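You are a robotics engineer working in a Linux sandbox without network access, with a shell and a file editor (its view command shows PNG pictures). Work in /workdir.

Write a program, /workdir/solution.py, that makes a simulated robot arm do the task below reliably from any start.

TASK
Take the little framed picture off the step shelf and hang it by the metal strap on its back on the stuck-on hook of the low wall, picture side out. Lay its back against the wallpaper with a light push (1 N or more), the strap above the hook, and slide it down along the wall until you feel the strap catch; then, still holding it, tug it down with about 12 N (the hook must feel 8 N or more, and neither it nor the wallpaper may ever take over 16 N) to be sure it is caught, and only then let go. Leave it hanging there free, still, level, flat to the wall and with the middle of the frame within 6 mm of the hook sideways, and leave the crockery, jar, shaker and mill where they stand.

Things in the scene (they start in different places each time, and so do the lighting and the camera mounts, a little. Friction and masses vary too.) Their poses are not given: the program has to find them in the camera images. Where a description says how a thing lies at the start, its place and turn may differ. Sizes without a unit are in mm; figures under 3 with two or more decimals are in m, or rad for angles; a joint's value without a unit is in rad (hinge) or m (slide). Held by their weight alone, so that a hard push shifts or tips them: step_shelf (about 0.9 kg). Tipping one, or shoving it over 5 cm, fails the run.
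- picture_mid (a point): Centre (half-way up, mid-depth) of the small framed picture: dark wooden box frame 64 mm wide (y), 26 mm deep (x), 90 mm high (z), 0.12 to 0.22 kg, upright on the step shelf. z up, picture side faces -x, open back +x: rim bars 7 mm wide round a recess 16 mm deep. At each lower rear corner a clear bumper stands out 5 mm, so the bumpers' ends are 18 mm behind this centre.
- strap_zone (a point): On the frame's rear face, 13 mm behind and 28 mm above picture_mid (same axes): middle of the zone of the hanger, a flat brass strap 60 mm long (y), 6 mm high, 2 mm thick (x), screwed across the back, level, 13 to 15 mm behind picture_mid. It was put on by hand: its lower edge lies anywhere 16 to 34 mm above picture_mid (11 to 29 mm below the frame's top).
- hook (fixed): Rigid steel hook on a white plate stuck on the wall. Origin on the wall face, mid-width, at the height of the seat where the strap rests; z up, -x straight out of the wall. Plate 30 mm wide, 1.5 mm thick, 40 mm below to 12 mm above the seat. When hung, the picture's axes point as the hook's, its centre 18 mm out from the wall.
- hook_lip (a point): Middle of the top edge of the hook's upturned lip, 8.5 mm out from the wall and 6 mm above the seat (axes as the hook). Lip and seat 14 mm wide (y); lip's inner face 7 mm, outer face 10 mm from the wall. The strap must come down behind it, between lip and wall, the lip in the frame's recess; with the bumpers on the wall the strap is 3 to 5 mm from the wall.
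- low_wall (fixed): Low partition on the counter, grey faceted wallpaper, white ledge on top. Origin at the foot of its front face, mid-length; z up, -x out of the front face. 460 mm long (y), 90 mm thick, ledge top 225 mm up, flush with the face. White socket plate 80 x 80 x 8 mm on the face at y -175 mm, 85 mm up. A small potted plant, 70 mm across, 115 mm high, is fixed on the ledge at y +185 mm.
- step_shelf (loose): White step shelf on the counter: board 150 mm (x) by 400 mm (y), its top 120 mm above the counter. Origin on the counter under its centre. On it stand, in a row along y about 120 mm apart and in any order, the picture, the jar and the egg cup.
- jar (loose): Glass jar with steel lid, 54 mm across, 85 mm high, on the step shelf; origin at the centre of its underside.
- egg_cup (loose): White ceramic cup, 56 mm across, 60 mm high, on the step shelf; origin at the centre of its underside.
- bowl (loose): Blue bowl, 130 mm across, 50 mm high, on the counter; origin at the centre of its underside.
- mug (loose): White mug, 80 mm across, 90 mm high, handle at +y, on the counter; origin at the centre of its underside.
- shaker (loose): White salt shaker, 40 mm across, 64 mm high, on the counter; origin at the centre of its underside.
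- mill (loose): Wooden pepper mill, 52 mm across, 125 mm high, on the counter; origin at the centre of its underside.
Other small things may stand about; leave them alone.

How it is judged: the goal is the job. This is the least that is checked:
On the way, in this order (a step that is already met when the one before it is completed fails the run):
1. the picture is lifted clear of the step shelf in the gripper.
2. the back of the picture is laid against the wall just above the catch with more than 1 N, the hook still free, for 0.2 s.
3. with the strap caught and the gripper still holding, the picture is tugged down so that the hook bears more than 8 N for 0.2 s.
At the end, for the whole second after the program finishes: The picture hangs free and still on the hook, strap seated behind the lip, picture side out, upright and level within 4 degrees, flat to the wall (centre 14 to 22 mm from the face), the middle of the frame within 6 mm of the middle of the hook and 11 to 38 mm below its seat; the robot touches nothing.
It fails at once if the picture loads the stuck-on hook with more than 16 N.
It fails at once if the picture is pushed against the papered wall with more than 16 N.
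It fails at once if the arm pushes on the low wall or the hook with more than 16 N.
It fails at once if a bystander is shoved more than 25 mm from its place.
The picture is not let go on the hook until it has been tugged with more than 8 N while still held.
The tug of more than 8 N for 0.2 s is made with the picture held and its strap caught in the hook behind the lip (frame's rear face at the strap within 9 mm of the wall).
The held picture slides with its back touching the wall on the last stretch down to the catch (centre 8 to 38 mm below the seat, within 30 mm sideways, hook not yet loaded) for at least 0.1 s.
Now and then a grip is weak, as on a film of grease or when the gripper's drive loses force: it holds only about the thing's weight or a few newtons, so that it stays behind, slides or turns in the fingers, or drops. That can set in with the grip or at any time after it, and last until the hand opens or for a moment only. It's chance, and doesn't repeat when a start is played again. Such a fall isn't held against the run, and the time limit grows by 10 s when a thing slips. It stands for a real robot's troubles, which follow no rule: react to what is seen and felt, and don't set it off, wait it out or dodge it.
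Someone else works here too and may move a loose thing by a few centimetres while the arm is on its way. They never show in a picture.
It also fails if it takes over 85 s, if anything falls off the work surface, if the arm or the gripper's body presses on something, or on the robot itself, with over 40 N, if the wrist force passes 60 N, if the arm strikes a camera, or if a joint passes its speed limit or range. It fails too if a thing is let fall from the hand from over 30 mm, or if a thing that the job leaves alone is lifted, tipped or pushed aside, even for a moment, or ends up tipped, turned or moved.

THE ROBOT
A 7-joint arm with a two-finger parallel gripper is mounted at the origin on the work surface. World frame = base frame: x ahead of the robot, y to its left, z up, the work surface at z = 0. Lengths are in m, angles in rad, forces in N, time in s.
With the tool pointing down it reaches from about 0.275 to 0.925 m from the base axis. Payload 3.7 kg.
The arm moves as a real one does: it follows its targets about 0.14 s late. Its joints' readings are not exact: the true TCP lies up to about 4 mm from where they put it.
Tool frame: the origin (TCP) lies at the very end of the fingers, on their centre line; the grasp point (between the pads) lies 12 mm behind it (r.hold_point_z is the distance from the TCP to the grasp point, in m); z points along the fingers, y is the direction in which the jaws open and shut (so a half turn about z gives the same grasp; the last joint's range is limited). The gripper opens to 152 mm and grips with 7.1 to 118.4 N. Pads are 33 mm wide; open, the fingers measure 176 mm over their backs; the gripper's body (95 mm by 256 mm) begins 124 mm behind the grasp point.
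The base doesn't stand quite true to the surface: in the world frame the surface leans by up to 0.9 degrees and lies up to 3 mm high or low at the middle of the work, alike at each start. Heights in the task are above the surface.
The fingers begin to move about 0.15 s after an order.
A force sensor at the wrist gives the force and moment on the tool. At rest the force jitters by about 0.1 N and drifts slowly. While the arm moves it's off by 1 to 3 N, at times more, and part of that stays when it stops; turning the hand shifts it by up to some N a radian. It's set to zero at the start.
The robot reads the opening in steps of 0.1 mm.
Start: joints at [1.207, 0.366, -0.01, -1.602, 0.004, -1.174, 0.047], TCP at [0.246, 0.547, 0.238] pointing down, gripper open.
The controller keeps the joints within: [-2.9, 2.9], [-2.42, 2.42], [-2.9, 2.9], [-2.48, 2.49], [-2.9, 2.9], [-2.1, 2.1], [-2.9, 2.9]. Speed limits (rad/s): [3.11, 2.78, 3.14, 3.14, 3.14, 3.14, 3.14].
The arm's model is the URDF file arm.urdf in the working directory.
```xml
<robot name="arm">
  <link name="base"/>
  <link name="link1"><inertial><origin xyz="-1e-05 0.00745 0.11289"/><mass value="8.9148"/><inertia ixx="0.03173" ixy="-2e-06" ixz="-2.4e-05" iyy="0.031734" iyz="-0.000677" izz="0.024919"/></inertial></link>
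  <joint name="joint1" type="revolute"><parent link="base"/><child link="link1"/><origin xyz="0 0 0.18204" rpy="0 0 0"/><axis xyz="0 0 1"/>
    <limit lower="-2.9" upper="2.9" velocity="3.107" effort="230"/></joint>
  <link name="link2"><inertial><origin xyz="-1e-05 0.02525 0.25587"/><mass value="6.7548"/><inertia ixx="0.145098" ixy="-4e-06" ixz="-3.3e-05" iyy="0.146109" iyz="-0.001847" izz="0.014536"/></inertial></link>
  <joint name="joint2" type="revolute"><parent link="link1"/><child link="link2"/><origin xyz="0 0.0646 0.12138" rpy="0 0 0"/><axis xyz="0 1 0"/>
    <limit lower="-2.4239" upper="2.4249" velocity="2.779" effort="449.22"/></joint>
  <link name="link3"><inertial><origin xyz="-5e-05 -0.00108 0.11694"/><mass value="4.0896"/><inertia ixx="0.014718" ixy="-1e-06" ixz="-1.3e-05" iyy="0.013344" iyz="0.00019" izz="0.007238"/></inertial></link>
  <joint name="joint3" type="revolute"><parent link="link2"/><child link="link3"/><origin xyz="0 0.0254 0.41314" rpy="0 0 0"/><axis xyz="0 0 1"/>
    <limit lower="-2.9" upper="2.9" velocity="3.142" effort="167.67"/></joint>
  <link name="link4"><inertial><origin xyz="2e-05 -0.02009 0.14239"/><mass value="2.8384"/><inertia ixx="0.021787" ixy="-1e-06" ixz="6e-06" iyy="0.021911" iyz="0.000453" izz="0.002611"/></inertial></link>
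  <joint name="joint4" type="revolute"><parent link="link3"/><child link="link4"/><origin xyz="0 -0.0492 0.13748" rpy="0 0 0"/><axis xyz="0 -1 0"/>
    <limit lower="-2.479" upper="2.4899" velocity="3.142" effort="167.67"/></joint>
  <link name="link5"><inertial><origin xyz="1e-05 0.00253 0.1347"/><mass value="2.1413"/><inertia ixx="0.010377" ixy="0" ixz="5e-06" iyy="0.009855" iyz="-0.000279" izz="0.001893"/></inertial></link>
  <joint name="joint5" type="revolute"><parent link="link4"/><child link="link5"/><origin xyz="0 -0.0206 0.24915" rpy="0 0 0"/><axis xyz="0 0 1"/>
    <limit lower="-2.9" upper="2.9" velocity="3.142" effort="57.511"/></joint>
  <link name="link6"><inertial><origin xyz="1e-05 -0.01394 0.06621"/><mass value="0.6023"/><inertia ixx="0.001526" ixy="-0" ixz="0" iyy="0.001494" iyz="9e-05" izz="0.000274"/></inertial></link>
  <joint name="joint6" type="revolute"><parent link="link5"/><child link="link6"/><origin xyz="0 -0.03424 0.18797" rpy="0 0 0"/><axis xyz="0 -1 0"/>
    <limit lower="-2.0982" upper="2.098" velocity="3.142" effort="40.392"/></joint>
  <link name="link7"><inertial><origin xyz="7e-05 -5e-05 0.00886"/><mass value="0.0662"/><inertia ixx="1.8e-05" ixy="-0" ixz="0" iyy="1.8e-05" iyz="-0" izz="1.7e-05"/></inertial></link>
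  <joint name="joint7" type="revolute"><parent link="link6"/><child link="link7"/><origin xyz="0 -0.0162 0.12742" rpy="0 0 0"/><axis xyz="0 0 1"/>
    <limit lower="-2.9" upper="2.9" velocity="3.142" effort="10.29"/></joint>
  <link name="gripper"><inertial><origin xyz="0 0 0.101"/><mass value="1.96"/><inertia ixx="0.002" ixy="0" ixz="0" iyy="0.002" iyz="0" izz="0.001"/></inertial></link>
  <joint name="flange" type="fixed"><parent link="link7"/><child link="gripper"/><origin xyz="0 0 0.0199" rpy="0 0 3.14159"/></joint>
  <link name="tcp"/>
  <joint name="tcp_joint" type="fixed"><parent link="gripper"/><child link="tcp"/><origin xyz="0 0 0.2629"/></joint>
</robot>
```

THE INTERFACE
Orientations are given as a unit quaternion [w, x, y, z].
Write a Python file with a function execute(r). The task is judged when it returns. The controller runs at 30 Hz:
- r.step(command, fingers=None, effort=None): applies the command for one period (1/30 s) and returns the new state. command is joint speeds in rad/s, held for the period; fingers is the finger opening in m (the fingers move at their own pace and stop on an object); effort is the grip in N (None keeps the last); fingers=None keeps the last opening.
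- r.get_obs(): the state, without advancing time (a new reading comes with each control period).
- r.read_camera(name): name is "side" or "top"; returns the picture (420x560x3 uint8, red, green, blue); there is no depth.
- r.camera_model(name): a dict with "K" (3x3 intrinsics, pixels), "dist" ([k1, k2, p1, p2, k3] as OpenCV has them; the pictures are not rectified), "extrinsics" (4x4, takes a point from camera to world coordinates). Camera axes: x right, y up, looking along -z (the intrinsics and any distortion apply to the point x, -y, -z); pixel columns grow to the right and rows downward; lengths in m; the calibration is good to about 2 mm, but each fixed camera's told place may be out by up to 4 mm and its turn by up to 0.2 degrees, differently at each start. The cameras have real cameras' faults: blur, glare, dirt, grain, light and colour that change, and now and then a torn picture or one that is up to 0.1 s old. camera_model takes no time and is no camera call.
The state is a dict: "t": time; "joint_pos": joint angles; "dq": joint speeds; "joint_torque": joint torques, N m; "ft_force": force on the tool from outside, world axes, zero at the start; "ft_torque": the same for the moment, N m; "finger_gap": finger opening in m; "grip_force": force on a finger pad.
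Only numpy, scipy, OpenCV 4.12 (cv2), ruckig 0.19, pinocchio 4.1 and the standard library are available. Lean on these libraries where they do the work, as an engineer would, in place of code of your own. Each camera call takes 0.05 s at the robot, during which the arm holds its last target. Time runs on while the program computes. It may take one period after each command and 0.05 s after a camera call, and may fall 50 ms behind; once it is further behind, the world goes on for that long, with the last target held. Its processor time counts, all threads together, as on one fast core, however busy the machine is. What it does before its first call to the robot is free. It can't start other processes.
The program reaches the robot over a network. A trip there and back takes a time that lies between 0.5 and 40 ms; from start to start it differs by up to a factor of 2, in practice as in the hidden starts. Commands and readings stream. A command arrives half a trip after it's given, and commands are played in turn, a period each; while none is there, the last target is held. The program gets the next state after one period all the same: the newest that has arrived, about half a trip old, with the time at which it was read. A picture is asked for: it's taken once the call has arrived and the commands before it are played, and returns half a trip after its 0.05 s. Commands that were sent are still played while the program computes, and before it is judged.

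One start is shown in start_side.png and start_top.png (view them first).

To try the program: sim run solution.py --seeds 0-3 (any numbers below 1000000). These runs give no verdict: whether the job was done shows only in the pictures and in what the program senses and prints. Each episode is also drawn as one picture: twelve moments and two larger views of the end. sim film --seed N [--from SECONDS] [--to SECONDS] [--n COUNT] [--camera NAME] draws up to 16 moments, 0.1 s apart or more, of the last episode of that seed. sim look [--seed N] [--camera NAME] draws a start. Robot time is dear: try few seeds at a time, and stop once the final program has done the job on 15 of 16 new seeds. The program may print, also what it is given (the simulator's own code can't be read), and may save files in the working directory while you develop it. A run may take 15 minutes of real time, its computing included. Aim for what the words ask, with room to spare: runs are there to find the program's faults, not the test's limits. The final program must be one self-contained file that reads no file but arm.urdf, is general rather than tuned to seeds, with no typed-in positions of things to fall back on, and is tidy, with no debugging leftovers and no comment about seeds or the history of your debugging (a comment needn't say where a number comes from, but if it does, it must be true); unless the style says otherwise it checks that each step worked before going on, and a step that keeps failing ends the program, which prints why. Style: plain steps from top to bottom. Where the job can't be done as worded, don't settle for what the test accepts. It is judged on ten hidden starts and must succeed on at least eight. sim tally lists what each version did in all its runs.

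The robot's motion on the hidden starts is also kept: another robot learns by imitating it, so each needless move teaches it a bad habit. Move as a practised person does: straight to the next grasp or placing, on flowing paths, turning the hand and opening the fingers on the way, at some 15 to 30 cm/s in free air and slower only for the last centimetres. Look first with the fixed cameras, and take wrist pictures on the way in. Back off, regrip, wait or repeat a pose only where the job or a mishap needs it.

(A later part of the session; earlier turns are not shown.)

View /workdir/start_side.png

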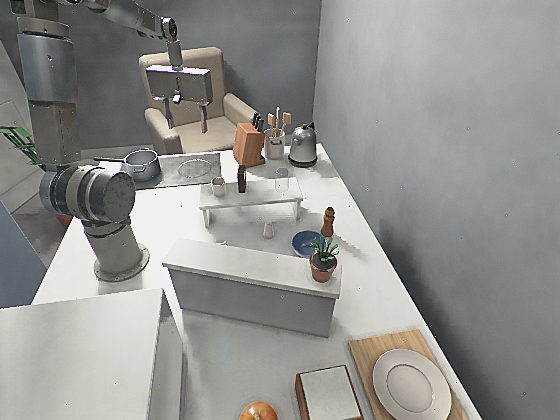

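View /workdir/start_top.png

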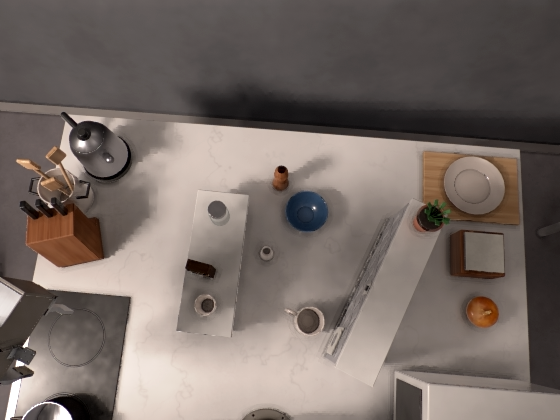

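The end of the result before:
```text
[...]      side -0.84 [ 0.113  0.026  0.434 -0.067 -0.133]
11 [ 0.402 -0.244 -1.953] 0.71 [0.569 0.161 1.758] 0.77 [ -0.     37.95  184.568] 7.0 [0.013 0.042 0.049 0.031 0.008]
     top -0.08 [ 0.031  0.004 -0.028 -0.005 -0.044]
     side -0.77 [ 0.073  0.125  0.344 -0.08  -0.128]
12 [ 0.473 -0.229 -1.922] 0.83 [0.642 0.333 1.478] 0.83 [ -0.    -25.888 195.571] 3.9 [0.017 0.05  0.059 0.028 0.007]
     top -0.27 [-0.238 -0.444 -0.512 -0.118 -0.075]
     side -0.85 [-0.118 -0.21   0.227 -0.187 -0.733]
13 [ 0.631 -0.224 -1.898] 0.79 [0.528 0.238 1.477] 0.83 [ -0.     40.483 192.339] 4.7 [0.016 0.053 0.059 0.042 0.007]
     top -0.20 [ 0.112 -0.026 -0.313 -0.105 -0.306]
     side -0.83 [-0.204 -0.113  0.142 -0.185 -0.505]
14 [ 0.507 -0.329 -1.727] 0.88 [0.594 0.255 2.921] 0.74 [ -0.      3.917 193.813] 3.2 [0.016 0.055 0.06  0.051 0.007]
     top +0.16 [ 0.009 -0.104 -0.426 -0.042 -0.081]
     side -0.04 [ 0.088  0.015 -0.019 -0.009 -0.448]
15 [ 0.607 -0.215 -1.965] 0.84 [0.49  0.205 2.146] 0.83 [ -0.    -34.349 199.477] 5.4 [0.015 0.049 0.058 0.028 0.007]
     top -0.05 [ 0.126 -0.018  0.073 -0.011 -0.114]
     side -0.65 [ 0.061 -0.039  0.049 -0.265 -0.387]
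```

```bash
cd /workdir; cat > dev/p2.py <<'E'


def facing(cameras, centre, turn):
    """Evidence that the frame's -x face is the picture side: positive if so, negative if it is the back.

    The picture side has a blue sky inside a light mat; the back is brown with a bright brass strap.
    """
    total = 0
    for camera in cameras:
        view = (camera.eye - centre) @ turn
        side, square_on = np.sign(view[0]), abs(view[0]) / np.linalg.norm(view)

        def colour(x, y, z):
            return sample(camera.log, camera.project(centre + grid(x, y, z) @ turn.T)[None])[0].mean(0)

        face = [side * HALF[0]]
        sky = colour(face, span(0.014, 7), np.linspace(-0.005, 0.026, 8))
        top = colour(span(0.006, 3), span(0.024, 7), [HALF[2]])
        rim, mat = (colour(face, [-y, y], span(0.03, 9)) for y in (0.029, 0.021))
        middle = colour(face, span(0.02, 9), np.linspace(-0.015, 0.01, 6))
        strap = max((colour(face, span(0.02, 9), [z]) - middle)[:2].mean() for z in np.arange(0.019, 0.038, 0.003))
        front = (1.5 * sky - rim - 0.5 * top) @ [-1, 0, 1] + 0.4 * (mat - rim).mean() - 0.3 * strap - 0.05
        total += -side * np.clip(front, -0.3, 0.3) * np.clip((square_on - 0.05) / 0.25, 0, 1)
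    return total


# --------------------------------------------------------------------- arm

GRIP_AT = np.array([-0.009, 0.0, 0.018])  # grasp point in the frame: forward, so the fingers clear the wall
LEAN = np.radians(8)                      # the hand leans away from the wall, clear of the plant
OPEN = 0.092
GRIP_FORCE = 70.0


def ease(t):
    t = min(max(t, 0.0), 1.0)
    return t ** 3 * (10 - 15 * t + 6 * t * t)


class Arm:
    """Moves the hand by strokes: smooth steps of the hand pose that may overlap in time."""

    def __init__(self, r):
        self.r, self.obs = r, r.get_obs()
        self.model = pin.buildModelFromUrdf("arm.urdf")
        self.data, self.tcp = self.model.createData(), self.model.getFrameId("tcp")
        self.q = np.array(self.obs["joint_pos"], float)
        self.fingers = self.effort = None
        self.strokes, self.forces = [], [np.zeros(3)]

    def tcp_pose(self, q):
        pin.framesForwardKinematics(self.model, self.data, q)
        return COUNTER.inverse() * self.data.oMf[self.tcp]

    def grip_pose(self, flip, lean):
        turn = pin.exp3(np.array([0, np.pi - lean, 0])) @ rot_z(flip)
        return pin.SE3(turn, GRIP_AT + turn[:, 2] * self.r.hold_point_z)

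    def solve(self, goal, q, rounds=3):
        """Inverse kinematics with the third joint kept still."""
        q, free = q.copy(), [0, 1, 3, 4, 5, 6]
        for _ in range(rounds):
            error = pin.log6(self.tcp_pose(q).actInv(goal)).vector
            jacobian = pin.computeFrameJacobian(self.model, self.data, q, self.tcp)[:, free]
            q[free] += np.linalg.solve(jacobian.T @ jacobian + 1e-6 * np.eye(6), jacobian.T @ error)
        return q

    def choose_grip(self, pick, hang):
        """Of the two ways round to hold the frame, take the one that turns the last joint least."""
        tcp = self.tcp_pose(self.q)
        options = []
        for flip in (0, np.pi):
            grip = self.grip_pose(flip, LEAN)
            now = tcp * grip.inverse()
            yaw = np.arctan2(-now.rotation[0, 1], now.rotation[1, 1])
            # With the hand pointing down, yaw = bearing of the hand - last joint + offset.
            offset = yaw - np.arctan2(tcp.translation[1], tcp.translation[0]) + self.q[6]
            bearings = np.arctan2([pick[1], hang[1]], [pick[0], hang[0]])
            last = wrap(bearings + offset - [pick[3], hang[3]])
            cost = abs(last[0] - self.q[6]) + abs(last[1] - last[0]) + 10 * (abs(last).max() > 2.6)
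            options.append((cost, flip, yaw, bearings + offset - last))
        _, self.flip, yaw, yaws = min(options, key=lambda option: option[0])
        self.grip = self.grip_pose(self.flip, LEAN)
        now = tcp * self.grip.inverse()
        tilt = pin.log3(rot_z(-yaw) @ now.rotation)
        self.pose, self.strokes = np.r_[now.translation, yaw, tilt[:2]], []
        return yaws

    @property
    def goal(self):
        return self.pose + sum(step * (1 - ease(age / time)) for step, time, age in self.strokes)

    def stroke(self, step, time):
        self.strokes.append([np.pad(step, (0, 6 - len(step))), time, 0.0])

    def head_for(self, pose, speed=0.25, least=0.5):
        """Add the stroke that ends at pose; returns how long it takes."""
        step = np.pad(pose, (0, 6 - len(pose))) - self.goal
        time = max(least, np.linalg.norm(step[:3]) / speed, abs(step[3]) / 1.1)
        self.stroke(step, time)
        return time

    def frame(self, pose):
        return pin.SE3(rot_z(pose[3]) @ pin.exp3(np.r_[pose[4:], 0]), pose[:3])

    def tick(self, velocity=np.zeros(3)):
        for stroke in self.strokes:
            step, time, age = stroke
            self.pose = self.pose + step * (ease((age + DT) / time) - ease(age / time))
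            stroke[2] += DT
        self.strokes = [stroke for stroke in self.strokes if stroke[2] < stroke[1]]
        self.pose[:3] += velocity * DT
        speeds = (self.solve(self.frame(self.pose) * self.grip, self.q) - self.q) / DT
        speeds /= max(1.0, np.abs(speeds).max() / 2.4)
        self.q += speeds * DT
        self.obs = self.r.step(speeds, self.fingers, self.effort)
        self.forces.append(np.array(self.obs["ft_force"]))

    def run(self, time):
        for _ in range(round(time / DT)):
            self.tick()

    def finish(self):
        while self.strokes:
            self.tick()

    def measured(self):
        """The frame's pose according to the joint readings."""
        return self.tcp_pose(np.array(self.obs["joint_pos"])) * self.grip.inverse()

    def force(self, count=1):
        return np.mean(self.forces[-count:], 0)
E
cat > dev/x1.py <<'E'

def execute(r):
    np.set_printoptions(precision=4,suppress=True,linewidth=170)
    arm=Arm(r);C=[Camera(r,n) for n in('top','side')]
    for c in C:c.shoot(3)
    w,ws=search_wall(C);p,ps=search_picture(C);w,p=fit_scene(C,w,p);h,hs=find_hook(C[0],w)
    f=facing(C,p*[1,1,0]+ON_SHELF*UP,rot_z(p[2]))
    if f<0:p[2]+=np.pi
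    hook=placed(h[None],w)[0];n=rot_z(w[2])[:,0];lat=rot_z(w[2])[:,1]
    pick=np.r_[p[:2],ON_SHELF,p[2]];hang=np.r_[hook-n*BUMPER+.010*UP,w[2]]
    pick[3],hang[3]=arm.choose_grip(pick,hang)
    print(w,p,h,f,arm.pose,pick,hang)
    arm.fingers=OPEN;arm.effort=GRIP_FORCE
    t=arm.head_for(pick+[0,0,.075,0]);arm.finish();r.mark('hover');arm.run(.3)
    for c in C:c.shoot()
    arm.head_for(pick,.1);arm.finish();arm.run(.2);r.mark('close');arm.fingers=0.04;arm.run(1.0)
    print(arm.obs,arm.q)
    r.mark('lift');arm.stroke([0,0,.11],.9);arm.run(.6)
    arm.head_for(hang+np.r_[-n*.04+.03*UP,0]);arm.finish();arm.run(.3)
    for c in C:c.shoot()
    arm.head_for(hang+np.r_[-n*.012,0]);arm.finish();arm.run(.5)
    for c in C:c.shoot()
    r.mark('touch');f0=arm.force(5)
    for i in range(150):
        arm.tick(n*.004)
        if (f0-arm.force())@n>2:break
    r.mark('touched');arm.run(1);print((arm.pose[:3]-hang[:3])@n,(f0-arm.force())@n)
    r.mark('slide');f1=arm.force(5)
    for i in range(300):
        push=(f0-arm.force())@n
        arm.tick(-UP*.008+n*np.clip((3-push)*.0004,-.003,.003))
        if (arm.force()-f1)[2]>4:break
    r.mark('caught');arm.run(1);print((arm.pose[:3]-hook)[2],arm.force()-f0)
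    for c in C:c.shoot()
    r.mark('tug')
    for i in range(60):
        push=(f0-arm.force())@n
        arm.tick(-UP*np.clip((12-(arm.force()-f0)[2])*.0004,-.003,.003))
    r.mark('ease')
    for i in range(30):
        arm.tick(-UP*np.clip((2-(arm.force()-f0)[2])*.0004,-.003,.003))
    r.mark('open');arm.fingers=OPEN;arm.run(.8)
    arm.stroke(np.r_[-n*.1+.1*UP],1.2);arm.finish();arm.run(.5)
    for c in C:c.shoot()
E
cat > dev/harness.py <<'E'

_execute=execute
def execute(r):
    import pickle,time,os
    class P:
        def __init__(s):s.log=[];s.ims=[];s.marks=[];s.hold_point_z=r.hold_point_z;s.models={}
        def get_obs(s):return r.get_obs()
        def camera_model(s,n):s.models[n]=r.camera_model(n);return s.models[n]
        def read_camera(s,n):
            im=r.read_camera(n);s.ims.append((len(s.log),n,im));return im
        def step(s,c,fingers=None,effort=None):
            o=r.step(c,fingers,effort);s.log.append(dict(o,cmd=np.array(c),fingers=fingers));return o
        def mark(s,m):s.marks.append((len(s.log),m))
    p=P();globals()['PROXY']=p
    try:_execute(p)
    finally:
        try:_after(p)
        except NameError:pass
        key='%05d'%(int(abs(r.camera_model('top')['extrinsics'][0,3])*1e7)%100000)
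        pickle.dump(p.__dict__,open('/workdir/runs/%s.pkl'%key,'wb'));print('log',key)
E
mkdir -p runs; cat dev/p1.py dev/p2.py dev/x1.py dev/harness.py > dev/run.py; sim run dev/run.py --seeds 0-1
```

```text
seed 0: ran (26.07 s, 0.19 s of it while the program computed)
  peaks (forces smoothed over 0.04 s; joint_speed as a share of its limit): {'wrist_N': 18.63, 'joint_speed': 0.52}
  printed:
    [ 0.4799 -0.2349 -1.971 ] [0.3386 0.2607 1.3063] [-0.      0.0338  0.1937] 0.45392909474438625 [0.2492 0.5526 0.236  1.1491 0.005  0.1423] [0.3386 0.2607 0.165  1.3063] [ 0.518  -0.2315  0.2037 -1.971 ]
    {'t': 4.3917, 'joint_pos': array([ 0.6468,  0.0711, -0.0101, -2.1789,  0.1187, -0.7797, -0.7496]), 'dq': array([ 0.0013, -0.0003, -0.0008,  0.0002, -0.0012,  0.0009, -0.0016]), 'joint_torque': array([-14.5117,  13.2161,  -0.6306,   5.4518,   3.3773,   2.9253,  -0.7784]), 'ft_force': array([-1.1602,  0.0997, -0.3373]), 'ft_torque': array([-0.3426,  0.1153,  0.0053]), 'grip_force': 13.955693542957306, 'finger_gap': 0.06392099999999999} [ 0.647   0.0723 -0.01   -2.1798  0.1188 -0.7799 -0.7495]
    0.0008000000000026061 5.373630477907853
    -0.021999999999999797 [-0.4083 10.3165 16.7386]
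    log 40728
seed 1: ran (24.15 s, 0.17 s of it while the program computed)
  peaks (forces smoothed over 0.04 s; joint_speed as a share of its limit): {'wrist_N': 13.79, 'joint_speed': 0.5}
  printed:
    [ 0.5668 -0.2465 -1.7012] [ 0.6311  0.1141 -0.0541] [-0.     -0.0072  0.1887] 0.19970355501539439 [0.2492 0.5526 0.236  1.1491 0.005  0.1423] [ 0.6311  0.1141  0.165  -0.0541] [ 0.562  -0.2277  0.1987 -1.7012]
    {'t': 5.4167, 'joint_pos': array([ 0.2657,  0.3913, -0.01  , -1.7628, -0.055 , -0.8497,  0.3448]), 'dq': array([ 0.    ,  0.0011,  0.0005, -0.0005, -0.002 , -0.0002,  0.0023]), 'joint_torque': array([ -4.8312, -43.4294,  -5.3322,   5.0441,  -4.7604,   3.1455,   0.7707]), 'ft_force': array([-3.0093,  0.0237,  0.5222]), 'ft_torque': array([-0.036 ,  0.2549, -0.0204]), 'grip_force': 69.9928343296051, 'finger_gap': 0.063623} [ 0.2664  0.3913 -0.01   -1.7639 -0.0547 -0.8496  0.3447]
    0.003066666666667247 5.758903759300885
    -0.006533333333333224 [-2.2556  3.2023 15.0011]
    log 89260
seed 0 drawn, picture: /workdir/pics/film_18_0.png
seed 1 drawn, picture: /workdir/pics/film_18_1.png
2 run
```

View /workdir/pics/film_18_0.png

```bash
cd /workdir/dev; cat > plot.py <<'E'
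import sys,pickle,numpy as np,cv2
sys.path.insert(0,'/workdir/dev')
import pinocchio as pin
M=pin.buildModelFromUrdf('/workdir/arm.urdf');D=M.createData();F=M.getFrameId('tcp')
def fk(q):
    pin.framesForwardKinematics(M,D,np.array(q));return D.oMf[F].copy()
def get(k,yaw):
    L=pickle.load(open('/workdir/runs/%s.pkl'%k,'rb'));g=L['log']
    A=lambda n:np.array([o[n] for o in g])
    R=pin.exp3(np.array([0,0,yaw]))
    q=A('joint_pos');qc=q[0]+np.cumsum(A('cmd'),0)/30
    return L,dict(t=A('t'),f=A('ft_force')@R,m=A('ft_torque')@R,p=np.array([fk(x).translation for x in q])@R,pc=np.array([fk(x).translation for x in qc])@R,gap=A('finger_gap'),gf=A('grip_force'),dq=A('dq'))
def panel(t,Y,marks,title,W=1500,H=230):
    im=np.full((H,W,3),255,np.uint8);Y=Y.reshape(len(t),-1);lo,hi=Y.min(),Y.max()+1e-9
    X=lambda v:((v-t[0])/(t[-1]-t[0])*(W-60)+55).astype(int);y=lambda v:(H-10-(v-lo)/(hi-lo)*(H-25)).astype(int)
    st=10**np.floor(np.log10((hi-lo)/2));st*=2 if (hi-lo)/st>10 else 1
    for v in np.arange(np.ceil(lo/st)*st,hi,st):
        cv2.line(im,(50,int(y(v))),(W,int(y(v))),(225,)*3);cv2.putText(im,'%.4g'%v,(0,int(y(v))+4),0,.4,(0,0,0))
    for v in np.arange(np.ceil(t[0]),t[-1]):
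        cv2.line(im,(int(X(v)),0),(int(X(v)),H),(235,)*3);cv2.putText(im,'%d'%v,(int(X(v)),H-1),0,.4,(0,0,0))
    for tt,m in marks:
        if t[0]<=tt<=t[-1]:cv2.line(im,(int(X(tt)),0),(int(X(tt)),H),(150,150,0));cv2.putText(im,m,(int(X(tt)),24),0,.4,(0,0,0))
    for j in range(Y.shape[1]):cv2.polylines(im,[np.c_[X(t),y(Y[:,j])].astype(np.int32)],False,[(0,0,255),(0,160,0),(255,0,0),(0,120,255),(200,0,200),(0,0,0),(200,200,0)][j],1,cv2.LINE_AA)
    cv2.putText(im,title,(60,12),0,.45,(0,0,0));return im
if __name__=='__main__':
    L,d=get(sys.argv[1],float(sys.argv[2]));t=d['t'];a=float(sys.argv[3]);b=float(sys.argv[4]);s=(t>=a)&(t<=b)
    mk=[(t[min(i,len(t)-1)],m) for i,m in L['marks']]
    P=[panel(t[s],Y[s],mk,n) for n,Y in [('F wall axes',d['f']),('M',d['m']),('pos mm',(d['p']-d['p'][s][0])*1e3),('cmd-pos mm',np.clip((d['pc']-d['p'])*1e3,-5,5)),('gap mm, grip',np.c_[d['gap']*1e3,d['gf']])]]
    cv2.imwrite('/workdir/pics/%s.png'%(sys.argv[5] if len(sys.argv)>5 else 'a'),np.vstack(P))
E
python plot.py 40728 -1.971 0 30 a; python plot.py 89260 -1.7012 0 30 b
```

View /workdir/pics/a.png

View /workdir/pics/b.png

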